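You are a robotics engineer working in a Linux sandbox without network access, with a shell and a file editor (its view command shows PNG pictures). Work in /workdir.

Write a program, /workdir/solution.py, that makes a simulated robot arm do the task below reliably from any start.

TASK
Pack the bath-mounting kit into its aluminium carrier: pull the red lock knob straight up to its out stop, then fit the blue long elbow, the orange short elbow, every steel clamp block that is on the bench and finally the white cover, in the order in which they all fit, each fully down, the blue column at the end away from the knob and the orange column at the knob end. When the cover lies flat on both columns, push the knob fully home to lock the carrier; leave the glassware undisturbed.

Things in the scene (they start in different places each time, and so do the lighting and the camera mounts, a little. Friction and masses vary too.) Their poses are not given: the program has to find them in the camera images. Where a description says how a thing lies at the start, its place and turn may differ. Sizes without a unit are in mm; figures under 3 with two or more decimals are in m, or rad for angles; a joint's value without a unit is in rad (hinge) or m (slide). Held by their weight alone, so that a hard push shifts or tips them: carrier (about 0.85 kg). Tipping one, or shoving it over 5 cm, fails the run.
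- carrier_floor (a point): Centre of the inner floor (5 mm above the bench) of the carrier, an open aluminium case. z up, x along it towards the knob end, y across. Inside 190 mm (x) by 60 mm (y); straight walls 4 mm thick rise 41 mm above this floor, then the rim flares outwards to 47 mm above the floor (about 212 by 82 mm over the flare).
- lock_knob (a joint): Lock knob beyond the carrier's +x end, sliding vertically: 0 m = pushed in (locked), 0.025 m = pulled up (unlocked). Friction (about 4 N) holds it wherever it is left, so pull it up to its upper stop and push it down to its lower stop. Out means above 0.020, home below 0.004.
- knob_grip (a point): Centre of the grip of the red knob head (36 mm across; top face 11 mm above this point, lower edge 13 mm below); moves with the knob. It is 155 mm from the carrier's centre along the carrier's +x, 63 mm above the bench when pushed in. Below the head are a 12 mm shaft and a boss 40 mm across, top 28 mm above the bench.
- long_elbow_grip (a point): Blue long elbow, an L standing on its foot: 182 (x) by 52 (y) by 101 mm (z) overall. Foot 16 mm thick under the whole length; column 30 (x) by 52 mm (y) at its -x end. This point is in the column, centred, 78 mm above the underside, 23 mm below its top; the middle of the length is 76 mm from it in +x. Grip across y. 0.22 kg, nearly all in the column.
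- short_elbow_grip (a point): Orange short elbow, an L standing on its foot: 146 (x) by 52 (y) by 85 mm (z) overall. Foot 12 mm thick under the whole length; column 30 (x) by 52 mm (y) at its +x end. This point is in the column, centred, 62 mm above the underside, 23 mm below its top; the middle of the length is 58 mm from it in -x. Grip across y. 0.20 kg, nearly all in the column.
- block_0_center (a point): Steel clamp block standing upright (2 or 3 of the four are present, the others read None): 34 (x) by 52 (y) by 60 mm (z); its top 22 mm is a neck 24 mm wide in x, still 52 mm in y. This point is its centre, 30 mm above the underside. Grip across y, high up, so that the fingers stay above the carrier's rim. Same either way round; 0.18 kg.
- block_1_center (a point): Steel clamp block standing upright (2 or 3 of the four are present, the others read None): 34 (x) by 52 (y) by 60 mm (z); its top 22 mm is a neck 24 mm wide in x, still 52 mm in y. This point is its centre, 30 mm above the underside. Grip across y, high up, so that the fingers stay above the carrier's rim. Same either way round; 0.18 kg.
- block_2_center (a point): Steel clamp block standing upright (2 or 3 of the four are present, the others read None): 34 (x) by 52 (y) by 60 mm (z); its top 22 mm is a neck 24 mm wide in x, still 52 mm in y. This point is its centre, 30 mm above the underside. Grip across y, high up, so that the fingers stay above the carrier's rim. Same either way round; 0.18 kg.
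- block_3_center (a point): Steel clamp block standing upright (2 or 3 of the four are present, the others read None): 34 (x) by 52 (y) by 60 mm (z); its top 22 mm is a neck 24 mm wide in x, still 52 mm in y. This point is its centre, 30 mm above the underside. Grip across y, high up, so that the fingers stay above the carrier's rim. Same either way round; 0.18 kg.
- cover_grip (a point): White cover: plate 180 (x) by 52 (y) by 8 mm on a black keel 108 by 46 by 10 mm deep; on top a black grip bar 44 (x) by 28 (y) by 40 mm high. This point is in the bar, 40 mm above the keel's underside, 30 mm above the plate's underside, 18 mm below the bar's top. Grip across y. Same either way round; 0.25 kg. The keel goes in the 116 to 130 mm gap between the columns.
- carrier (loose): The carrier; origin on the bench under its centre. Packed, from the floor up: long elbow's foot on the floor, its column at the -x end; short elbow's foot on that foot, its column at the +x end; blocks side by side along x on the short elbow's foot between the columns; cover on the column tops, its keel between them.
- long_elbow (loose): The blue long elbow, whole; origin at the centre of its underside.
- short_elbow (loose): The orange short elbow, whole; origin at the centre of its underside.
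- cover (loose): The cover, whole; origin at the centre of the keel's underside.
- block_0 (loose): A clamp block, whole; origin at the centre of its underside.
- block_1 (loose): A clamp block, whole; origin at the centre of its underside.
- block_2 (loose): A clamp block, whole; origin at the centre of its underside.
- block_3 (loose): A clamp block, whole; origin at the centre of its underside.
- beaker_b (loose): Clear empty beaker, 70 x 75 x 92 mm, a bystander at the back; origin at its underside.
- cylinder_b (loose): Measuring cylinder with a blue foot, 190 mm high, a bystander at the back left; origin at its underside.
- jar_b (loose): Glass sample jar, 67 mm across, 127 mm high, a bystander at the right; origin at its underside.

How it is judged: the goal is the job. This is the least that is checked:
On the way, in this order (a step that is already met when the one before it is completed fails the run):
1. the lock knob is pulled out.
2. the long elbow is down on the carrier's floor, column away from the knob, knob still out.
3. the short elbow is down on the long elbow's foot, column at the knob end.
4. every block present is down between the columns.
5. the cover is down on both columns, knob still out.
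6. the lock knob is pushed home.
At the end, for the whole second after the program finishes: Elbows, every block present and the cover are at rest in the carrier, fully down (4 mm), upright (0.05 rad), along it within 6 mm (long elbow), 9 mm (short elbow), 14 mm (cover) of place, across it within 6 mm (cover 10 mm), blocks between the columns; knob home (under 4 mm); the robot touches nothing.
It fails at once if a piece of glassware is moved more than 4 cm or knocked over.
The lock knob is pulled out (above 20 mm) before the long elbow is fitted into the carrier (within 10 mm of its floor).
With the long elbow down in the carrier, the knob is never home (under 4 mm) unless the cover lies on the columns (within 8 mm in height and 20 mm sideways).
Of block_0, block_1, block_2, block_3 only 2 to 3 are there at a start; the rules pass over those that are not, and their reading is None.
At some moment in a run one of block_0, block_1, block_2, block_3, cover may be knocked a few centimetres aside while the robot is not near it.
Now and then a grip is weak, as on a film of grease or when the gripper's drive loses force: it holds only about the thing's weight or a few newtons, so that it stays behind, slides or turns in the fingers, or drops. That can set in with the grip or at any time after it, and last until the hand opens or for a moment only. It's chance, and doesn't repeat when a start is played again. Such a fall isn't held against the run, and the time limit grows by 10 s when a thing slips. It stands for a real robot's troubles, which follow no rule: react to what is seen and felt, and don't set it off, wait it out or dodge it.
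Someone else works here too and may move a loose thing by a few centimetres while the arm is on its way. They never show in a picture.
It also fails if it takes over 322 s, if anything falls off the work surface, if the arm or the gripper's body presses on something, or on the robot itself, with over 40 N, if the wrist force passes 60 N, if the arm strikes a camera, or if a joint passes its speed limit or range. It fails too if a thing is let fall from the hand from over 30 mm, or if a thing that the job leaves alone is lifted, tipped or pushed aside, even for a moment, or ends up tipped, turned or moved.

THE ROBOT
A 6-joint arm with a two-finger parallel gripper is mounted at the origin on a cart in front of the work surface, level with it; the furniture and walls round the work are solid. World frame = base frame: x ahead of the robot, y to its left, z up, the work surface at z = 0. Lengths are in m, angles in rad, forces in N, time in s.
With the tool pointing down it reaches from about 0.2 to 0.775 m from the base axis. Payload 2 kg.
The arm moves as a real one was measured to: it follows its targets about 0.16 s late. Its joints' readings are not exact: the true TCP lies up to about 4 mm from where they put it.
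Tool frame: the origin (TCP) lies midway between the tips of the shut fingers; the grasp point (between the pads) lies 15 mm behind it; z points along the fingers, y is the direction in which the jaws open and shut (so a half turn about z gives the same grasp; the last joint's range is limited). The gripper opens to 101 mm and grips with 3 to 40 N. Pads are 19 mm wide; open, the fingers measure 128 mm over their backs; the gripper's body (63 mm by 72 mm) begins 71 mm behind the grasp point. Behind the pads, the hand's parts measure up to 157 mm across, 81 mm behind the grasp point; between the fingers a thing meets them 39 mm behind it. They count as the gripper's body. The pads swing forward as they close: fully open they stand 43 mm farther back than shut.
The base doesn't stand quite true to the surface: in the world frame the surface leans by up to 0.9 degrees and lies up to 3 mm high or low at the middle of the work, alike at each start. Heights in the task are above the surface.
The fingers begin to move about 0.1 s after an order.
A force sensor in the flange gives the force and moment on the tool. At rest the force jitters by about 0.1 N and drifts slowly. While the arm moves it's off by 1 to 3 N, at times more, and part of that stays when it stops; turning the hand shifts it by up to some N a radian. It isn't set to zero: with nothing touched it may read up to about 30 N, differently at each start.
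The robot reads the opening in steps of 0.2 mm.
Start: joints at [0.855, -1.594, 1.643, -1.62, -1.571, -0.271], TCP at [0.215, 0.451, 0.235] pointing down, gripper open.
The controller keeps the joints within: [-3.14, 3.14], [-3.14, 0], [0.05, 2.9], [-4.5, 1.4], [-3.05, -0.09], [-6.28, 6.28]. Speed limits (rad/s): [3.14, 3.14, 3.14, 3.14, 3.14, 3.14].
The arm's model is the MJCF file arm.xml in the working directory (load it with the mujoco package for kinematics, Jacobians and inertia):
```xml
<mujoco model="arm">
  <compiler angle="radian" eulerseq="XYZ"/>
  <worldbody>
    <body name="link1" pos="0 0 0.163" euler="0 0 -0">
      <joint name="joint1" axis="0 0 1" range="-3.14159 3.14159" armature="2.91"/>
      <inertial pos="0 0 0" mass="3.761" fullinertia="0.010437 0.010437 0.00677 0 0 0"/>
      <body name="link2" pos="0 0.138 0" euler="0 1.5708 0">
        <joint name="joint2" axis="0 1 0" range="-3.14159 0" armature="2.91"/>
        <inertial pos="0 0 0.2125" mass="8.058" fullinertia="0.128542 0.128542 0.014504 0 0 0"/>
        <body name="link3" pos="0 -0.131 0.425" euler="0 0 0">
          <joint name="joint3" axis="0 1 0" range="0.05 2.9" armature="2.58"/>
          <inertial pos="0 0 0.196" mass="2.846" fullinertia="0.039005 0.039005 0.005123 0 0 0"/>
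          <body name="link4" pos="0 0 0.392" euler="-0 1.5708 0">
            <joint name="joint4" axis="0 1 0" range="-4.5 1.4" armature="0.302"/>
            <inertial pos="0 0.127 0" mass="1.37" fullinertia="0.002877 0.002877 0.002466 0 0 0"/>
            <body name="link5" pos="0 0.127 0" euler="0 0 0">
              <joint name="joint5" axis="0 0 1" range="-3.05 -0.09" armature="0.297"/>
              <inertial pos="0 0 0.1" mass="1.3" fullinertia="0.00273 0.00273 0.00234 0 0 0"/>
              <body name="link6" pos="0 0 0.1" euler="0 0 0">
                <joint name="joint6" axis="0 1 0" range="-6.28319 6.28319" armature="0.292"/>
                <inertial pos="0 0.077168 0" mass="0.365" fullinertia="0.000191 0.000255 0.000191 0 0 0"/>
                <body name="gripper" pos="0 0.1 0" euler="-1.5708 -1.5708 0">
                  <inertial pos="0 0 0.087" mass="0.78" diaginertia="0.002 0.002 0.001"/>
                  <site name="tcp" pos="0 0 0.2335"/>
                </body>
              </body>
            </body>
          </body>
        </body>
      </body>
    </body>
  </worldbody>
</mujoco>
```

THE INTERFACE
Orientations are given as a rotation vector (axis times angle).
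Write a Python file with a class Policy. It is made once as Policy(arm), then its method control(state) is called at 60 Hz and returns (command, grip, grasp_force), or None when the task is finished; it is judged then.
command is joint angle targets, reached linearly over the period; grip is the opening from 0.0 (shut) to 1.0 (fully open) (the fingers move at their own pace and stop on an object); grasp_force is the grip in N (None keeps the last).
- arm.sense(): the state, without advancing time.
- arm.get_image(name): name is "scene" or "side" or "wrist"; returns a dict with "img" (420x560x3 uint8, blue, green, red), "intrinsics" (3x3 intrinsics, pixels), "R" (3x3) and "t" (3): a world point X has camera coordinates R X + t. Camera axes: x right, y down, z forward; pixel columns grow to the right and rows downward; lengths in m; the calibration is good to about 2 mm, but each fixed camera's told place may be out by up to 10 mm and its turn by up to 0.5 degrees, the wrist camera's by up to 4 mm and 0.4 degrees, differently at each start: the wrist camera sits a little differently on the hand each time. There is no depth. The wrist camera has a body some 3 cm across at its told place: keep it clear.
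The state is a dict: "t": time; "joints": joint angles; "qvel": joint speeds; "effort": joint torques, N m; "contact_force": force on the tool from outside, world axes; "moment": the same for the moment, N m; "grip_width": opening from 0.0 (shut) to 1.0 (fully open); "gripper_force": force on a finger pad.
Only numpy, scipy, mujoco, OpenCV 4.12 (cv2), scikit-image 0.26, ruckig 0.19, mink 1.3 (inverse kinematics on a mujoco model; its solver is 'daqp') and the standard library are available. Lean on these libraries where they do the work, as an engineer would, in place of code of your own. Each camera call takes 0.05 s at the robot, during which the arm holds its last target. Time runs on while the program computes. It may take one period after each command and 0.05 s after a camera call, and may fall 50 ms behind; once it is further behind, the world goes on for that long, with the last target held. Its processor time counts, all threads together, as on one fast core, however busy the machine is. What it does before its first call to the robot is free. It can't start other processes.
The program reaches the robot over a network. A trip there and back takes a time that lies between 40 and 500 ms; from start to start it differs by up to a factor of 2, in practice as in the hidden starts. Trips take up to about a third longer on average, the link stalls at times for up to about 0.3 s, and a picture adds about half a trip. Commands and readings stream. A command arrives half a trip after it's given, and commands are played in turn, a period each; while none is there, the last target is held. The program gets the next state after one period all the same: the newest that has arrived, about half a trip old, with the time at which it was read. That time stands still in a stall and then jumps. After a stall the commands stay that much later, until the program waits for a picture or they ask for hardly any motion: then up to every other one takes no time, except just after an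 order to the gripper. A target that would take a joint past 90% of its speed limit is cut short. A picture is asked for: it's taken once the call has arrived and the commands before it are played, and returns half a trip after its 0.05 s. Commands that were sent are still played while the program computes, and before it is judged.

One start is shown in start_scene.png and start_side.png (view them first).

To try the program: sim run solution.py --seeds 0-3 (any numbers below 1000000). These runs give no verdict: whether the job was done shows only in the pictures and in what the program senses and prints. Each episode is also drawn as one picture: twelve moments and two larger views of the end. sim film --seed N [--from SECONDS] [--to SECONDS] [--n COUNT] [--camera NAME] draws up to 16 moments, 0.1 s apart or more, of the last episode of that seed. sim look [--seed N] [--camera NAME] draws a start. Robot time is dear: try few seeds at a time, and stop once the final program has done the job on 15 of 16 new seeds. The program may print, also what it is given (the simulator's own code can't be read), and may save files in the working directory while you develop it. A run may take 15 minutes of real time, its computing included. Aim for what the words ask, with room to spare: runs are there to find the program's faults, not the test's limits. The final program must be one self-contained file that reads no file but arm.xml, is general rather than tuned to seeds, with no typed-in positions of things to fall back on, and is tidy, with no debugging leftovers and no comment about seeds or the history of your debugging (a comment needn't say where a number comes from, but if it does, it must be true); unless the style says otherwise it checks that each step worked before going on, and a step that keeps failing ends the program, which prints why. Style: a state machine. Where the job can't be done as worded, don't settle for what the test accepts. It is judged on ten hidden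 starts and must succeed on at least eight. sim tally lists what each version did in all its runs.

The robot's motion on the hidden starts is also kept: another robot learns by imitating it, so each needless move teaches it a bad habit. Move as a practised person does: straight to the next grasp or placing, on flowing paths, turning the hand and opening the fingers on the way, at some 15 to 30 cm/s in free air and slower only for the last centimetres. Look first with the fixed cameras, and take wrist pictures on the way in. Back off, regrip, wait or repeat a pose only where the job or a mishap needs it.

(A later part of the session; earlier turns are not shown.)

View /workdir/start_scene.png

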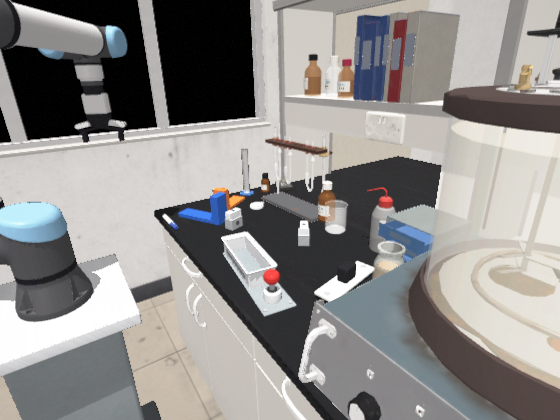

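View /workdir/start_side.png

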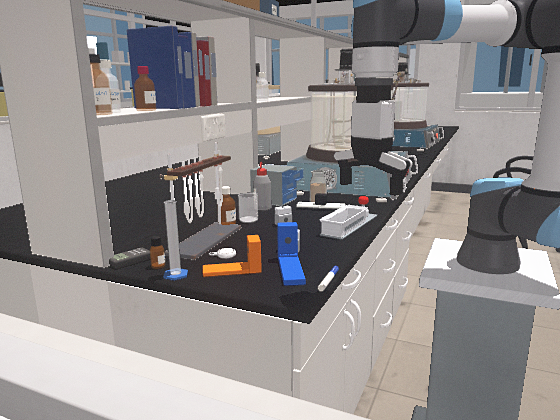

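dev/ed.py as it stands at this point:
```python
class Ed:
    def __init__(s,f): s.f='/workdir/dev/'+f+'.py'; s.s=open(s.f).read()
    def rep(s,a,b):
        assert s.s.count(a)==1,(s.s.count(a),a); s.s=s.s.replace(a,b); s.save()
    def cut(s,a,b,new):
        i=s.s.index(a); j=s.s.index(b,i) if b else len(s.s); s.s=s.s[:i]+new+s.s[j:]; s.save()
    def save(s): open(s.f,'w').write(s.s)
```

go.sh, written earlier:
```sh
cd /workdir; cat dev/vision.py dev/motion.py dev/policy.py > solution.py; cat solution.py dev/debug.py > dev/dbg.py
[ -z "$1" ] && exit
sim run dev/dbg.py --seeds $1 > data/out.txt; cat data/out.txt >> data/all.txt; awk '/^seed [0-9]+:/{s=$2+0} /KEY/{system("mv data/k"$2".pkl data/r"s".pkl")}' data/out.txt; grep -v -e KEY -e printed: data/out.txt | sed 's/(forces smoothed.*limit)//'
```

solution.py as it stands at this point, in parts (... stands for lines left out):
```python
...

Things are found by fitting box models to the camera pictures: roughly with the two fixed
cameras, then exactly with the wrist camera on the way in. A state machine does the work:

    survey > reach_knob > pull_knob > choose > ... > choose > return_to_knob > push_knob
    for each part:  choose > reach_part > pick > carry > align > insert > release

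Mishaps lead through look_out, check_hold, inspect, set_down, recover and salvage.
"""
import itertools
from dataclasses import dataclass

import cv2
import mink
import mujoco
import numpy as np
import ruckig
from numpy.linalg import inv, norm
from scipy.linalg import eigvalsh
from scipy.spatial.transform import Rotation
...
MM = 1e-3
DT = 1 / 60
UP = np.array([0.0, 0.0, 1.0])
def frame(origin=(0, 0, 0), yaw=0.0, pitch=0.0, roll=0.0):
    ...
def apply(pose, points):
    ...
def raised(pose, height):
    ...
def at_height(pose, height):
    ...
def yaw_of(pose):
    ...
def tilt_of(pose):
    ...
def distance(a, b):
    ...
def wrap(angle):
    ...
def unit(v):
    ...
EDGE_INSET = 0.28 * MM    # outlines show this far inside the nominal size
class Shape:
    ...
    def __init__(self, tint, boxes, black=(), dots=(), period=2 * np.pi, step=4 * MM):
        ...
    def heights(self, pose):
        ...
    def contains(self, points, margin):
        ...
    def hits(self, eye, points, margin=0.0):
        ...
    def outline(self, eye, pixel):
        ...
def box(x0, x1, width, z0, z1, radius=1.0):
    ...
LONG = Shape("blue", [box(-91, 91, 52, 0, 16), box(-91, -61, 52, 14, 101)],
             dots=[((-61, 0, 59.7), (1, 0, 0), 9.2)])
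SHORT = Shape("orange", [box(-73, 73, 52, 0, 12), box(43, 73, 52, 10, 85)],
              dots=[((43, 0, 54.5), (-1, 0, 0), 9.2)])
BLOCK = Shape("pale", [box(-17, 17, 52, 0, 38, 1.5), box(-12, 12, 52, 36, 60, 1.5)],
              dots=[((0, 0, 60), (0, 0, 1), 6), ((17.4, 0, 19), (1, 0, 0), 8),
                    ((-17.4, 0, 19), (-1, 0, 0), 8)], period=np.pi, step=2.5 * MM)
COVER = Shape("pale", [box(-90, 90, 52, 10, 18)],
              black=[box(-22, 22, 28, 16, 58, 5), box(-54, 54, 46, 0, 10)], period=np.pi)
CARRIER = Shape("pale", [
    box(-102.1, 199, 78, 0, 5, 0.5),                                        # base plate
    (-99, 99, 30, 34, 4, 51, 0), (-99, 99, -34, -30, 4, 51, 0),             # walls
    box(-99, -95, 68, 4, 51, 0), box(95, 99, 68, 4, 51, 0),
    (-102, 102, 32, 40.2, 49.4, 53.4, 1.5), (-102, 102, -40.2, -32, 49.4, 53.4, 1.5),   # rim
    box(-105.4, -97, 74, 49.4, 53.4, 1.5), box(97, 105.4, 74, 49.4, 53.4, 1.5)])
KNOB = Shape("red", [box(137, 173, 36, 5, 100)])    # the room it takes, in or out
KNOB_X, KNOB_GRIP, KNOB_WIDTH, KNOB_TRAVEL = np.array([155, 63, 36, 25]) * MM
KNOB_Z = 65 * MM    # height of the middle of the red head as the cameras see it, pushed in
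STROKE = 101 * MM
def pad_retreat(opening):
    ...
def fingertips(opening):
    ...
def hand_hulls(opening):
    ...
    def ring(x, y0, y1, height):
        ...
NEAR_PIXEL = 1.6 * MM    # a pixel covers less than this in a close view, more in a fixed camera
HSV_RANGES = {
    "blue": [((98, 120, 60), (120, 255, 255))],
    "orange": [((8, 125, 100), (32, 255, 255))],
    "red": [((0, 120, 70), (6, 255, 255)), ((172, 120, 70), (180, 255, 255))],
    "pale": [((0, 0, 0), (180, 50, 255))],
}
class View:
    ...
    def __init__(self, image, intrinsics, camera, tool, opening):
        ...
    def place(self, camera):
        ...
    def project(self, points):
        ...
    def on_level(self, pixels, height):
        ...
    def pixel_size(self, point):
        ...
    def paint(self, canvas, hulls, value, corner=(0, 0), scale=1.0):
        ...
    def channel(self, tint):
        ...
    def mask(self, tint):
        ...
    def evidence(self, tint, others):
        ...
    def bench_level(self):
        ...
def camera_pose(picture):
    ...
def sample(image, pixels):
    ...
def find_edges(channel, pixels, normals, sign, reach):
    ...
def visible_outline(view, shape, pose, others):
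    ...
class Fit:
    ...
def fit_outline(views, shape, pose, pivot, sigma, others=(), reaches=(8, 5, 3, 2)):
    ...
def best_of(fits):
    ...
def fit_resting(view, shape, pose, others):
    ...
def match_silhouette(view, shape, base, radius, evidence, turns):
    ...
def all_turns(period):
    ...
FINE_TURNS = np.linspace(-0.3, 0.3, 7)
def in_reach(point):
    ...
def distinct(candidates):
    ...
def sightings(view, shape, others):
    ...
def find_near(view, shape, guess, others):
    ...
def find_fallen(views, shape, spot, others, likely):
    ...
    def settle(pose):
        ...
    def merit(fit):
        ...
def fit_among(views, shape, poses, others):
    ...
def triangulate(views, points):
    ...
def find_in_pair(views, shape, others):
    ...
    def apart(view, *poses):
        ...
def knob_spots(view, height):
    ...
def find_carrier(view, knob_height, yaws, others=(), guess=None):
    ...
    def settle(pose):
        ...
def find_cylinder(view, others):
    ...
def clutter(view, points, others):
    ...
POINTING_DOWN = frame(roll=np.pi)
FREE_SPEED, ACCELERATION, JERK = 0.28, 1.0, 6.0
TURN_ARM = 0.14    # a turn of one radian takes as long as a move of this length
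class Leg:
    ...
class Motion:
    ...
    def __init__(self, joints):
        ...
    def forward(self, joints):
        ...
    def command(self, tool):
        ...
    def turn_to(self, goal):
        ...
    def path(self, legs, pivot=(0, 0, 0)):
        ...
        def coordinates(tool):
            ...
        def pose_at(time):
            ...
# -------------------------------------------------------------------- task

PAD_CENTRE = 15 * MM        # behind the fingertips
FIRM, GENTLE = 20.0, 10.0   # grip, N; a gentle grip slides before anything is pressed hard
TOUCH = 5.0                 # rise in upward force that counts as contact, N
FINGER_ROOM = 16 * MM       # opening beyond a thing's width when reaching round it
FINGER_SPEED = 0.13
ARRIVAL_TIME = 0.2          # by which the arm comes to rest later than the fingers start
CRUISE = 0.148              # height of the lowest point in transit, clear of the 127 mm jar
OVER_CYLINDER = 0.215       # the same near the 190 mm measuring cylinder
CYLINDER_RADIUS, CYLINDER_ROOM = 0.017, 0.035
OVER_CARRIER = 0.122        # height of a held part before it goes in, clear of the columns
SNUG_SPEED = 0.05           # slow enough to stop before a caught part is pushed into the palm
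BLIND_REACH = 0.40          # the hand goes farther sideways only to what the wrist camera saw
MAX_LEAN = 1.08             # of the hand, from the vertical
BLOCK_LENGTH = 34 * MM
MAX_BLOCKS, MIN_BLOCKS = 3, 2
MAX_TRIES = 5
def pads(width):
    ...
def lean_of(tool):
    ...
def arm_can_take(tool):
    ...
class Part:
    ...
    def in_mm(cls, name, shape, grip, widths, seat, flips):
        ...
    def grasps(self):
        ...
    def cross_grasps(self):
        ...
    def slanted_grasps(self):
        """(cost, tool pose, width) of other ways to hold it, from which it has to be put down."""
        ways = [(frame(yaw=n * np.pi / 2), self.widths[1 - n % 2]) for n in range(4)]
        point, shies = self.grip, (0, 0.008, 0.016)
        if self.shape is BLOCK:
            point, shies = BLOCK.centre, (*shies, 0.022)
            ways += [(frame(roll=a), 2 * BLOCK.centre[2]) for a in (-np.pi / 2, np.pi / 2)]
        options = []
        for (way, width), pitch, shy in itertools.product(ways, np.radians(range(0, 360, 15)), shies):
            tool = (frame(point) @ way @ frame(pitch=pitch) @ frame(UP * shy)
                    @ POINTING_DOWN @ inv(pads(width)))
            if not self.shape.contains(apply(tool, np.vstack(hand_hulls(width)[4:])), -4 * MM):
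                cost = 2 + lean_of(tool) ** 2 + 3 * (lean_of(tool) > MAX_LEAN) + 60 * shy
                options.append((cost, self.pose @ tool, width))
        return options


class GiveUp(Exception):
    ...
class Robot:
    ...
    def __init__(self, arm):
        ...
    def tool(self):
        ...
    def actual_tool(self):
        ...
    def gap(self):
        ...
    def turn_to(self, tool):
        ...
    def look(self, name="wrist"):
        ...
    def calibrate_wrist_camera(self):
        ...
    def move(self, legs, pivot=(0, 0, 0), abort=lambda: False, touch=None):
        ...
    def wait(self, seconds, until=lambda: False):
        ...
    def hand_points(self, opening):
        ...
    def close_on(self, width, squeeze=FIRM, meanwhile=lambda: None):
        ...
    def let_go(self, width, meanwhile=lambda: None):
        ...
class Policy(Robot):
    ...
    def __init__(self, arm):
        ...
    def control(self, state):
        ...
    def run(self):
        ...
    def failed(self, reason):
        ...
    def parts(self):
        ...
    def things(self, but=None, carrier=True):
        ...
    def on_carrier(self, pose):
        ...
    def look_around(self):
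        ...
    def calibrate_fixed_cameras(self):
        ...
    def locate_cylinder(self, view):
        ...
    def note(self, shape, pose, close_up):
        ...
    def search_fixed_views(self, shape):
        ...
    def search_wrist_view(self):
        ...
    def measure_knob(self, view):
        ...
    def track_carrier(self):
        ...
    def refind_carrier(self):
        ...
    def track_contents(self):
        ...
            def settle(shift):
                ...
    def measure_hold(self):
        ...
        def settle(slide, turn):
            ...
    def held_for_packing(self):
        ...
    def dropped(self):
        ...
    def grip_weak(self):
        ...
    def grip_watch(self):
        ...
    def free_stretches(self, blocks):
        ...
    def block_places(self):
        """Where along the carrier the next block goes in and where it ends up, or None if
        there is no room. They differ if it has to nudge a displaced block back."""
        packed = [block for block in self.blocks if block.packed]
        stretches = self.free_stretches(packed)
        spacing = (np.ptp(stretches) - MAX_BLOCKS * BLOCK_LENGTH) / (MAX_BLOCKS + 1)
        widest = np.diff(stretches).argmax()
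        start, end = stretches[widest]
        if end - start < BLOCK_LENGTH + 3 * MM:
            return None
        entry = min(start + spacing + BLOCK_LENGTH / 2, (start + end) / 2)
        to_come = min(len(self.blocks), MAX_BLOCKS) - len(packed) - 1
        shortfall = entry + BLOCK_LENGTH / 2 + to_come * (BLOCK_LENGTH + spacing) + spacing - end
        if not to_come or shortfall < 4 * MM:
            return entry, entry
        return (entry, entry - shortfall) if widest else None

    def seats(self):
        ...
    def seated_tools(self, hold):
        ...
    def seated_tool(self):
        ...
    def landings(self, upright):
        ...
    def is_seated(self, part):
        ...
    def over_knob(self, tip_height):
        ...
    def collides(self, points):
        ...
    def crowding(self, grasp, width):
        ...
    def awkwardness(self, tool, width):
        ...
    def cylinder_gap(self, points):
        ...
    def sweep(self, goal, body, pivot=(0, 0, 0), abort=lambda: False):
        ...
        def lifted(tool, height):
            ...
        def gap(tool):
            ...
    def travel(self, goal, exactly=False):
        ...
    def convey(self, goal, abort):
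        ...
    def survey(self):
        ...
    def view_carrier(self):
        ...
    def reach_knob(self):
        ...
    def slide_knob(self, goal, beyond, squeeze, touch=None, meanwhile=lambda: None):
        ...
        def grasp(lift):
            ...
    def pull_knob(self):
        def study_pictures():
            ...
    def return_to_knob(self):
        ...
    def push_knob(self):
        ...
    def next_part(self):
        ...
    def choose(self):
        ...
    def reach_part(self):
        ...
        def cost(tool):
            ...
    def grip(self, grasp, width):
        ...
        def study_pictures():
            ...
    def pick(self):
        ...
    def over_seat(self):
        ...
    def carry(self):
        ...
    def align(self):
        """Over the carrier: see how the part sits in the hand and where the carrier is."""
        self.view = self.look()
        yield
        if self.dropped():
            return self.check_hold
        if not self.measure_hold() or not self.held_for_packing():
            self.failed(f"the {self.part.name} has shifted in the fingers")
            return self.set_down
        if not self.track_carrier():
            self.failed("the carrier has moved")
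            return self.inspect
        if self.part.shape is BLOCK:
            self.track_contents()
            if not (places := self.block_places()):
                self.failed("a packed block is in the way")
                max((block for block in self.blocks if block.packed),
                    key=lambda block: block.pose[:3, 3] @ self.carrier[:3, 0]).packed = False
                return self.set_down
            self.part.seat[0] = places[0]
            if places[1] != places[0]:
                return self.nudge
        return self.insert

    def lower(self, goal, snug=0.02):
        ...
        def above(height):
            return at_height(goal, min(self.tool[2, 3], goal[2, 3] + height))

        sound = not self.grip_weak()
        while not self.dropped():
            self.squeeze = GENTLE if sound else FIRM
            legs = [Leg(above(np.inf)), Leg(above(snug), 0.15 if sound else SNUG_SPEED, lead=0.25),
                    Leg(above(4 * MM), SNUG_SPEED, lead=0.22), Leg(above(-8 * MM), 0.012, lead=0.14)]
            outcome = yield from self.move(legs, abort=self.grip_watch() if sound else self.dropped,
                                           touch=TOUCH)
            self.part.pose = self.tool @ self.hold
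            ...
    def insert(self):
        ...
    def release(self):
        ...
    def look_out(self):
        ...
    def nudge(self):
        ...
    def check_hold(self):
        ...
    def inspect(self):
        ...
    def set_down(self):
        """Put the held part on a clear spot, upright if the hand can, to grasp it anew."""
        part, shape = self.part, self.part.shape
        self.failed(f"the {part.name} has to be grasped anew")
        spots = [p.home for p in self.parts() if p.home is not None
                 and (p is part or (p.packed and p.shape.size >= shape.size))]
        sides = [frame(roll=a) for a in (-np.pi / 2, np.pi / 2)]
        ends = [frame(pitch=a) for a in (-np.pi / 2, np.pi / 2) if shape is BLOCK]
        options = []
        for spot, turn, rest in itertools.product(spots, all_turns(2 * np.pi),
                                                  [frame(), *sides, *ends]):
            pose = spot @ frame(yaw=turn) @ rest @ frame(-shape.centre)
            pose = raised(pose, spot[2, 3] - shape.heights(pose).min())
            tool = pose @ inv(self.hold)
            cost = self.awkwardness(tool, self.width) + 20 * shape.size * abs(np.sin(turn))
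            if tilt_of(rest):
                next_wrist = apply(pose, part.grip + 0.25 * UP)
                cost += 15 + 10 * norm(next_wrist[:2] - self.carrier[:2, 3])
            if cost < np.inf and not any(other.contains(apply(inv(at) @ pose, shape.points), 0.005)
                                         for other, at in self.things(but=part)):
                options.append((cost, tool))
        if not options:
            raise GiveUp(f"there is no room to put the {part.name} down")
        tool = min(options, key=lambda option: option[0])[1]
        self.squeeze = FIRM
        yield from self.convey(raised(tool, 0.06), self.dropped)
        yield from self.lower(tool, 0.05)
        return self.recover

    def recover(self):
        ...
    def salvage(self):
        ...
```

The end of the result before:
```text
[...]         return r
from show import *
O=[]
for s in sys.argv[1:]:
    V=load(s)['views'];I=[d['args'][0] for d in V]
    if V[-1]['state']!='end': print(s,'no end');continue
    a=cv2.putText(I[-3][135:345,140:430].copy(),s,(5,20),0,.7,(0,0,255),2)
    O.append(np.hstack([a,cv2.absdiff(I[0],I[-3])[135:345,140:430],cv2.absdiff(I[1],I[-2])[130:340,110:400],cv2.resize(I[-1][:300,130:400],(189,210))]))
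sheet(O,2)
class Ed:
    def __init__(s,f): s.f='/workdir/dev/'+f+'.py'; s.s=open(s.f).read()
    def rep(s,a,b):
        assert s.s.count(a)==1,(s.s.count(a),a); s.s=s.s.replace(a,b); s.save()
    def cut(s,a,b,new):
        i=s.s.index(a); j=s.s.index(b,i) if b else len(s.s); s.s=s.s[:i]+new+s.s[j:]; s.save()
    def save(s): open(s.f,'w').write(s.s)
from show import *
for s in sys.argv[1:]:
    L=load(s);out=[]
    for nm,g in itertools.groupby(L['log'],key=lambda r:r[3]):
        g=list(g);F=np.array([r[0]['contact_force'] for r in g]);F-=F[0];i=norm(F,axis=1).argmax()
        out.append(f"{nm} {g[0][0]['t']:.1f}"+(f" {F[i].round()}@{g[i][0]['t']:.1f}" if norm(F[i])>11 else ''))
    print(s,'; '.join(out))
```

```bash
cd /workdir/dev && python - <<'E'
from ed import Ed
p=Ed('policy')
p.rep("""        options = []
        for (way, width), pitch, shy in itertools.product(ways, np.radians(range(0, 360, 15)), shies):
""","""        options, pitches = [], np.radians(range(0, 360, 15))
        for (way, width), pitch, shy in itertools.product(ways, pitches, shies):
""")
p.rep("""            legs = [Leg(above(np.inf)), Leg(above(snug), 0.15 if sound else SNUG_SPEED, lead=0.25),
                    Leg(above(4 * MM), SNUG_SPEED, lead=0.22), Leg(above(-8 * MM), 0.012, lead=0.14)]
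""","""            legs = [Leg(above(np.inf)),
                    Leg(above(snug), 0.15 if sound else SNUG_SPEED, lead=0.25),
                    Leg(above(4 * MM), SNUG_SPEED, lead=0.22),
                    Leg(above(-8 * MM), 0.012, lead=0.14)]
""")
p.rep("# by which the arm comes to rest later than the fingers start","# the arm's lag behind its path, beyond the fingers' own")
p.rep("""                max((block for block in self.blocks if block.packed),
                    key=lambda block: block.pose[:3, 3] @ self.carrier[:3, 0]).packed = False
""","""                packed = [block for block in self.blocks if block.packed]
                if not packed:
                    return self.inspect
                max(packed, key=lambda b: b.pose[:3, 3] @ self.carrier[:3, 0]).packed = False
""")
p.rep('"a packed block is in the way"','"there is no room for the clamp block"')
v=Ed('vision')
v.rep("look_out, check_hold","look_out, nudge, check_hold")
E
cd /workdir; bash dev/go.sh; awk 'length>100' solution.py; python -m pyflakes solution.py 2>&1 | head; python - <<'E'
import ast,re
s=open('/workdir/solution.py').read()
t=ast.parse(s)
names=set()
for n in ast.walk(t):
    if isinstance(n,(ast.FunctionDef,ast.ClassDef)): names.add(n.name)
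    if isinstance(n,ast.Name) and isinstance(n.ctx,ast.Store): names.add(n.id)
    if isinstance(n,ast.Attribute) and isinstance(n.ctx,ast.Store): names.add(n.attr)
print([n for n in names if len(re.findall(r'\b'+n+r'\b',s))<2])
E
sed -n 305,342p dev/policy.py; sim run solution.py --seeds 100-103
```

```text
['max_acceleration', 'current_position', 'control', 'max_velocity', 'Policy', 'target_position', 'max_jerk']
            if norm(spot - shaft) < 0.05:
                ray = spot - view.eye
                return ray[2] * ((shaft - spot)[:2] @ ray[:2]) / (ray[:2] @ ray[:2])
        return np.nan

    def track_carrier(self):
        """Follow a small shift of the carrier; returns False if it has moved farther."""
        fit = fit_outline([self.view], CARRIER, self.carrier, self.carrier,
                          [0.002, 0.003, 0.0005, 0.002, 0.002, 0.02],
                          [(KNOB, self.carrier), *self.things(carrier=False)], (4, 3, 2))
        if fit.support > 0.7:
            self.carrier = fit.pose
        return fit.support > 0.7

    def refind_carrier(self):
        """Find the carrier afresh in a picture of all of it; returns whether that worked."""
        fit = find_carrier(self.view, KNOB_Z + self.knob_lift,
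                           yaw_of(self.carrier) + np.linspace(-0.3, 0.3, 13),
                           self.things(carrier=False), self.carrier)
        if fit.quality < 0.65:
            return False
        for part in self.parts():
            if part.packed:
                part.pose = fit.pose @ inv(self.carrier) @ part.pose
        self.carrier = fit.pose
        return True

    def track_contents(self):
        """Measure the packed parts that are in sight: they may have been knocked along."""
        for elbow in [e for e in (self.long, self.short) if e.packed]:
            fit = fit_outline([self.view], elbow.shape, elbow.pose, elbow.pose @ frame(elbow.grip),
                              [0.003, 0.003, 0.0005, 0.002, 0.002, 0.02], self.things(but=elbow))
            if fit.quality > 0.8 and fit.votes > 15:
                elbow.pose = fit.pose
        for block in [b for b in self.blocks if b.packed]:
            others = self.things(but=block)

            def settle(shift):
seed 100: ran (56.25 s, 2.13 s of it while the program computed)
  peaks (forces smoothed over 0.04 s; joint_speed as a share of its limit): {'wrist_N': 24.42, 'joint_speed': 0.64}; upsets: ['cover knocked at 8.4 s']
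  printed:
    The kit is packed and locked.
seed 101: ran (64.13 s, 2.02 s of it while the program computed)
  peaks (forces smoothed over 0.04 s; joint_speed as a share of its limit): {'wrist_N': 23.38, 'joint_speed': 0.65}; upsets: ['block_0 knocked at 30.4 s']
  printed:
    The kit is packed and locked.
seed 102: ran (58.13 s, 3.19 s of it while the program computed)
  peaks (forces smoothed over 0.04 s; joint_speed as a share of its limit): {'wrist_N': 24.35, 'joint_speed': 0.65}; upsets: ['long_elbow was moved 26 mm at 9.3 s', 'block_3 knocked at 10.8 s']
  printed:
    46.8 s: the grip on the cover gave way
    The kit is packed and locked.
seed 103: ran (70.71 s, 2.88 s of it while the program computed)
  peaks (forces smoothed over 0.04 s; joint_speed as a share of its limit): {'wrist_N': 24.18, 'joint_speed': 0.65}; upsets: ['long_elbow was moved 18 mm at 2.2 s', 'block_3 knocked at 23.3 s']
  printed:
    29.9 s: the clamp block has to be grasped anew
    58.3 s: the grip on the cover gave way
    The kit is packed and locked.
seed 100 drawn, picture: /workdir/pics/film_60_100.png
seed 101 drawn, picture: /workdir/pics/film_60_101.png
seed 102 drawn, picture: /workdir/pics/film_60_102.png
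seed 103 drawn, picture: /workdir/pics/film_60_103.png
4 run
```

View /workdir/pics/film_60_100.png

View /workdir/pics/film_60_103.png

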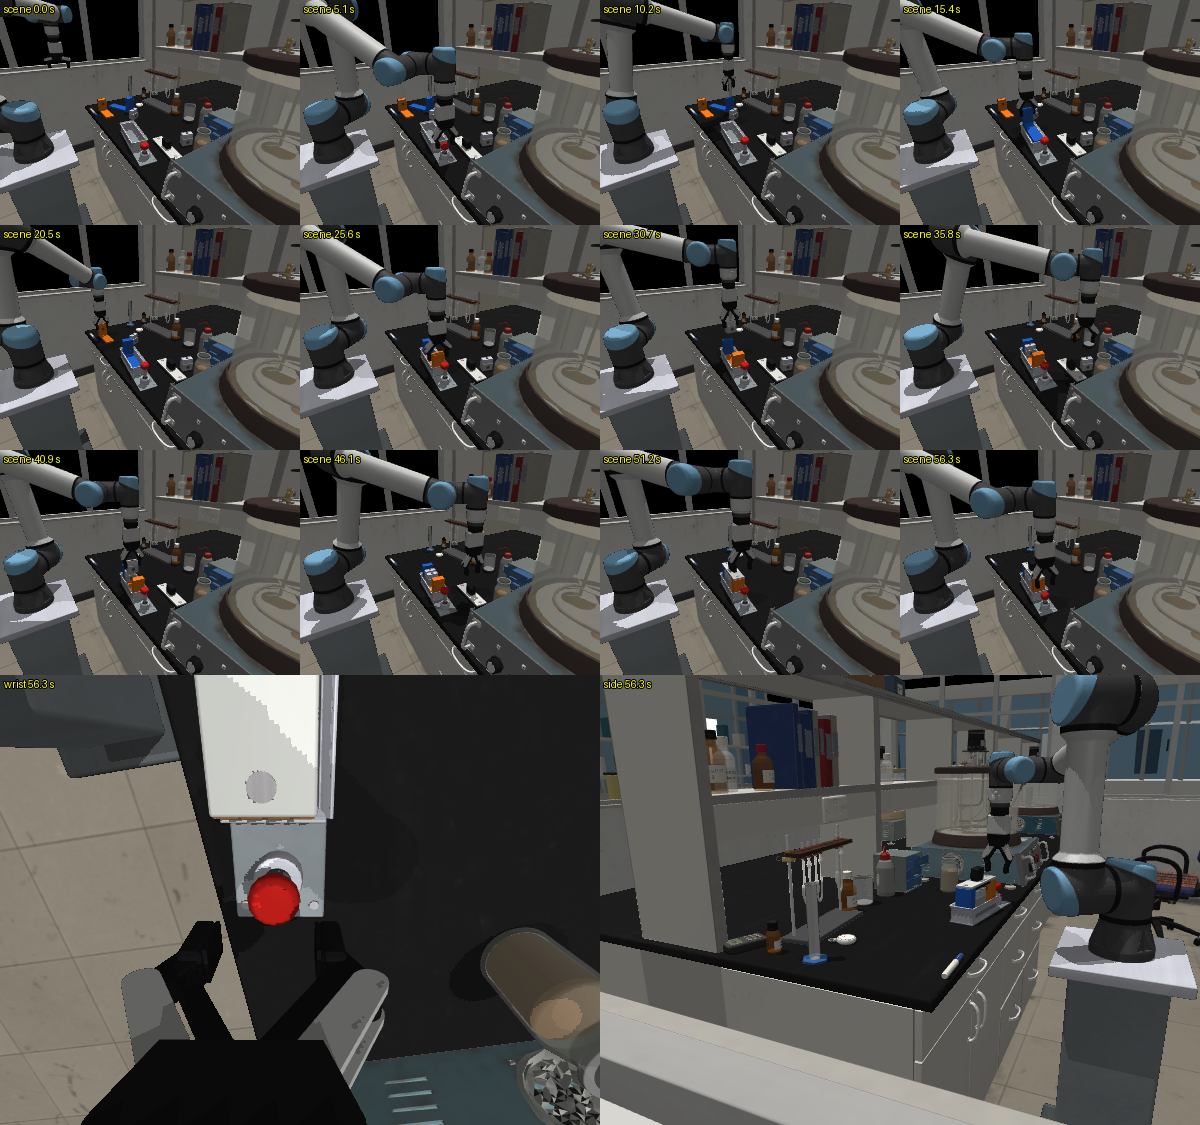

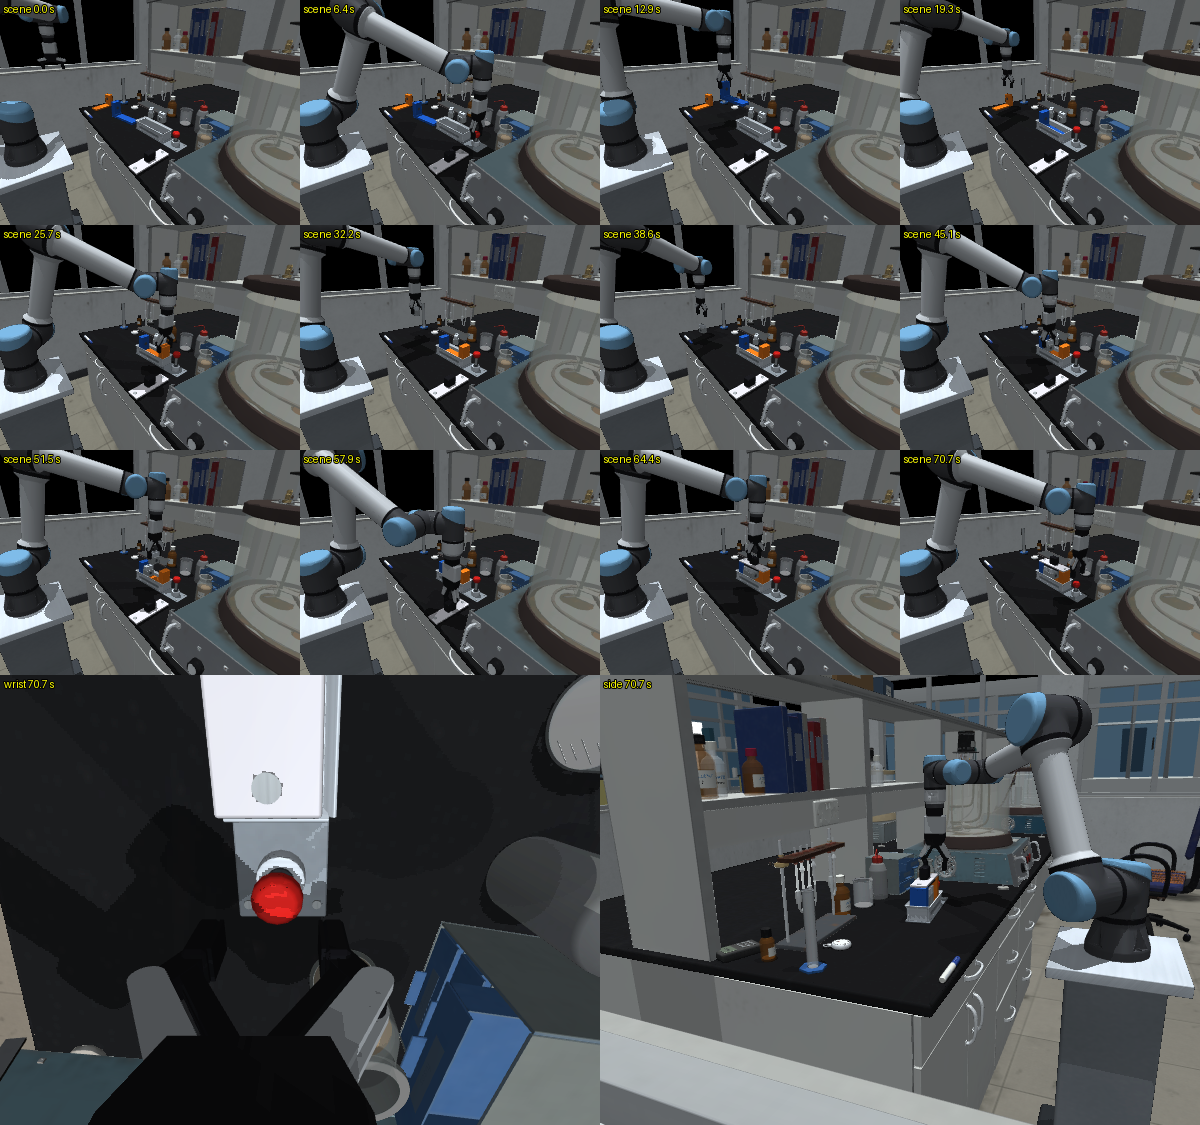

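```bash
cd /workdir && sim film --seed 103 --from 27 --to 45 --n 16 --camera wrist
```

View /workdir/pics/film_60_101.png

View /workdir/pics/film_60_102.png

```text
picture: /workdir/pics/part_5_103.png
```

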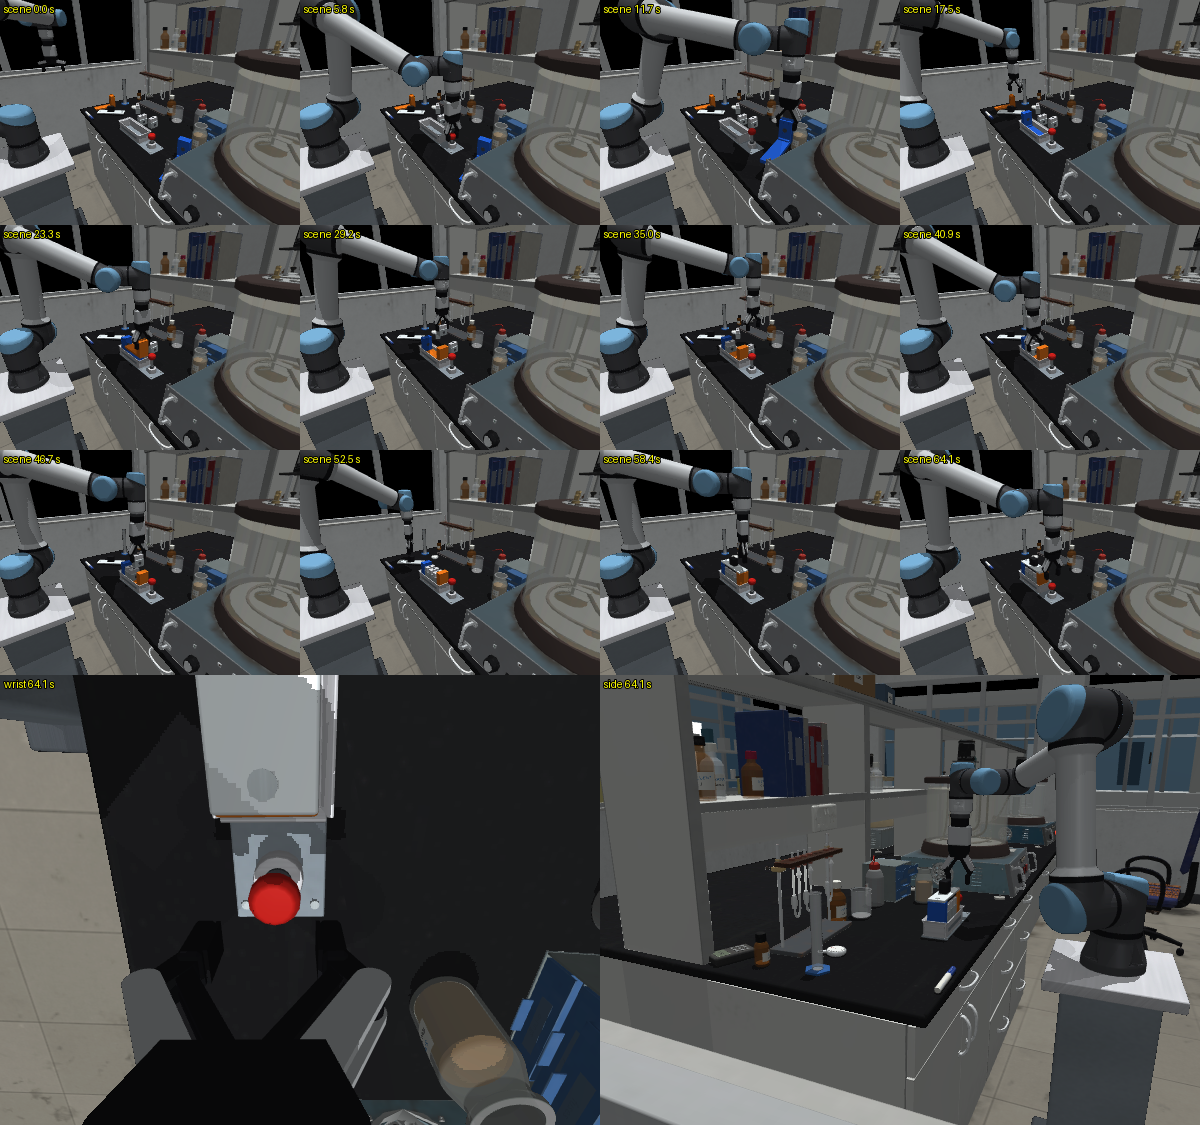

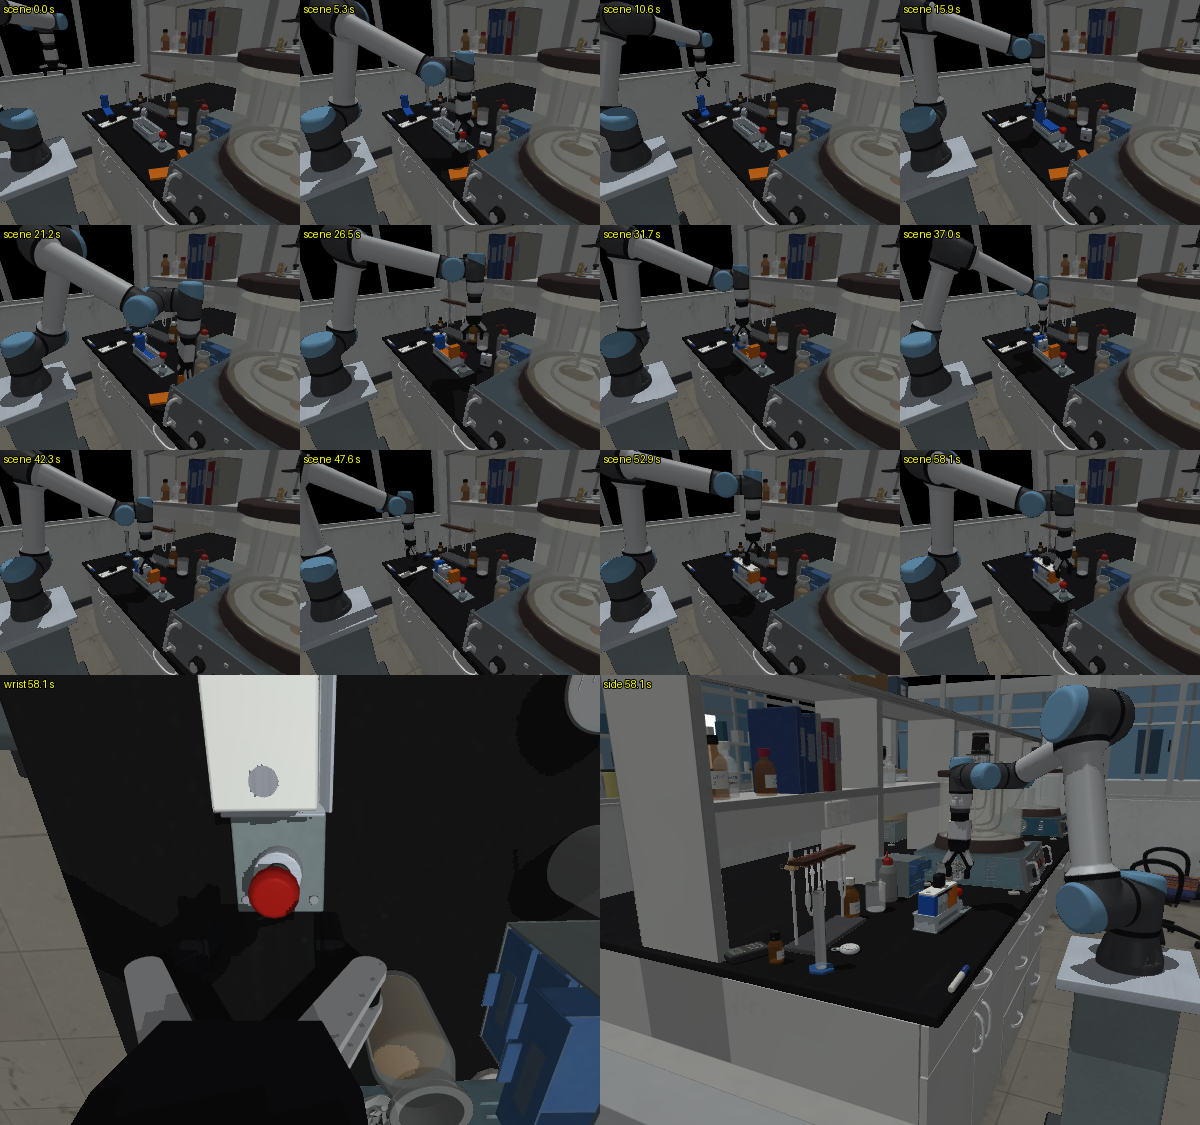

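View /workdir/pics/part_5_103.png

```bash
cd /workdir && sim run solution.py --seeds 104-107
```

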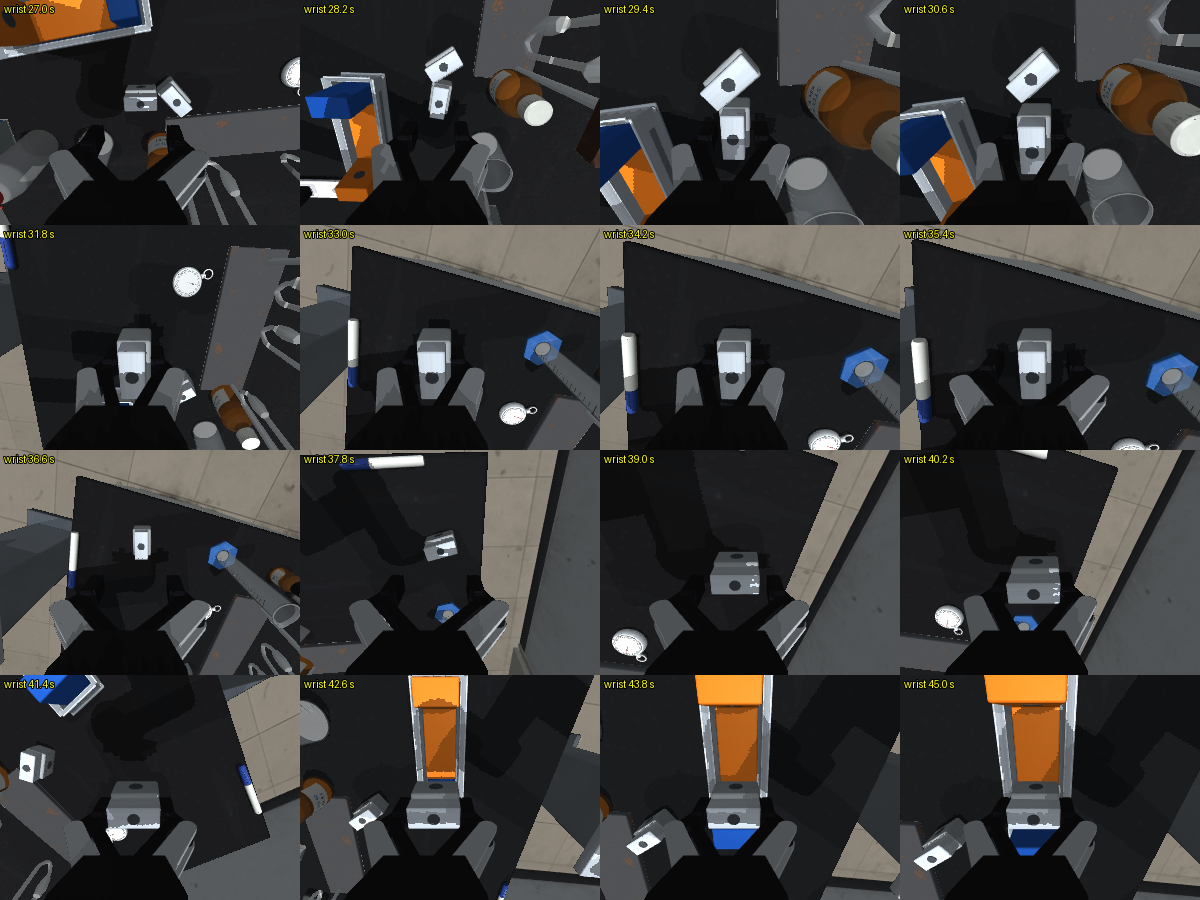

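```text
seed 104: ran (66.62 s, 2.18 s of it while the program computed)
  peaks (forces smoothed over 0.04 s; joint_speed as a share of its limit): {'wrist_N': 25.3, 'joint_speed': 0.64}; upsets: ['block_0 knocked at 29.0 s']
  printed:
    20.3 s: the grip on the short elbow gave way
    The kit is packed and locked.
seed 105: ran (59.14 s, 3.15 s of it while the program computed)
  peaks (forces smoothed over 0.04 s; joint_speed as a share of its limit): {'wrist_N': 25.27, 'joint_speed': 0.62}; upsets: ['long_elbow was moved 29 mm at 8.4 s', 'block_2 knocked at 35.8 s']
  printed:
    9.2 s: the long elbow is not where it was seen
    The kit is packed and locked.
seed 106: ran (70.44 s, 2.83 s of it while the program computed)
  peaks (forces smoothed over 0.04 s; joint_speed as a share of its limit): {'wrist_N': 21.76, 'joint_speed': 0.63}; upsets: ['block_2 knocked at 49.1 s']
  printed:
    20.6 s: the grip on the short elbow gave way
    31.2 s: the grip on the clamp block gave way
    The kit is packed and locked.
seed 107: ran (72.73 s, 2.68 s of it while the program computed)
  peaks (forces smoothed over 0.04 s; joint_speed as a share of its limit): {'wrist_N': 23.08, 'joint_speed': 0.65}; upsets: ['block_2 knocked at 51.2 s']
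  printed:
    14.2 s: the long elbow did not go fully down
    16.2 s: the long elbow has to be grasped anew
    The kit is packed and locked.
seed 104 drawn, picture: /workdir/pics/film_64_104.png
seed 105 drawn, picture: /workdir/pics/film_64_105.png
seed 106 drawn, picture: /workdir/pics/film_64_106.png
seed 107 drawn, picture: /workdir/pics/film_64_107.png
4 run
```

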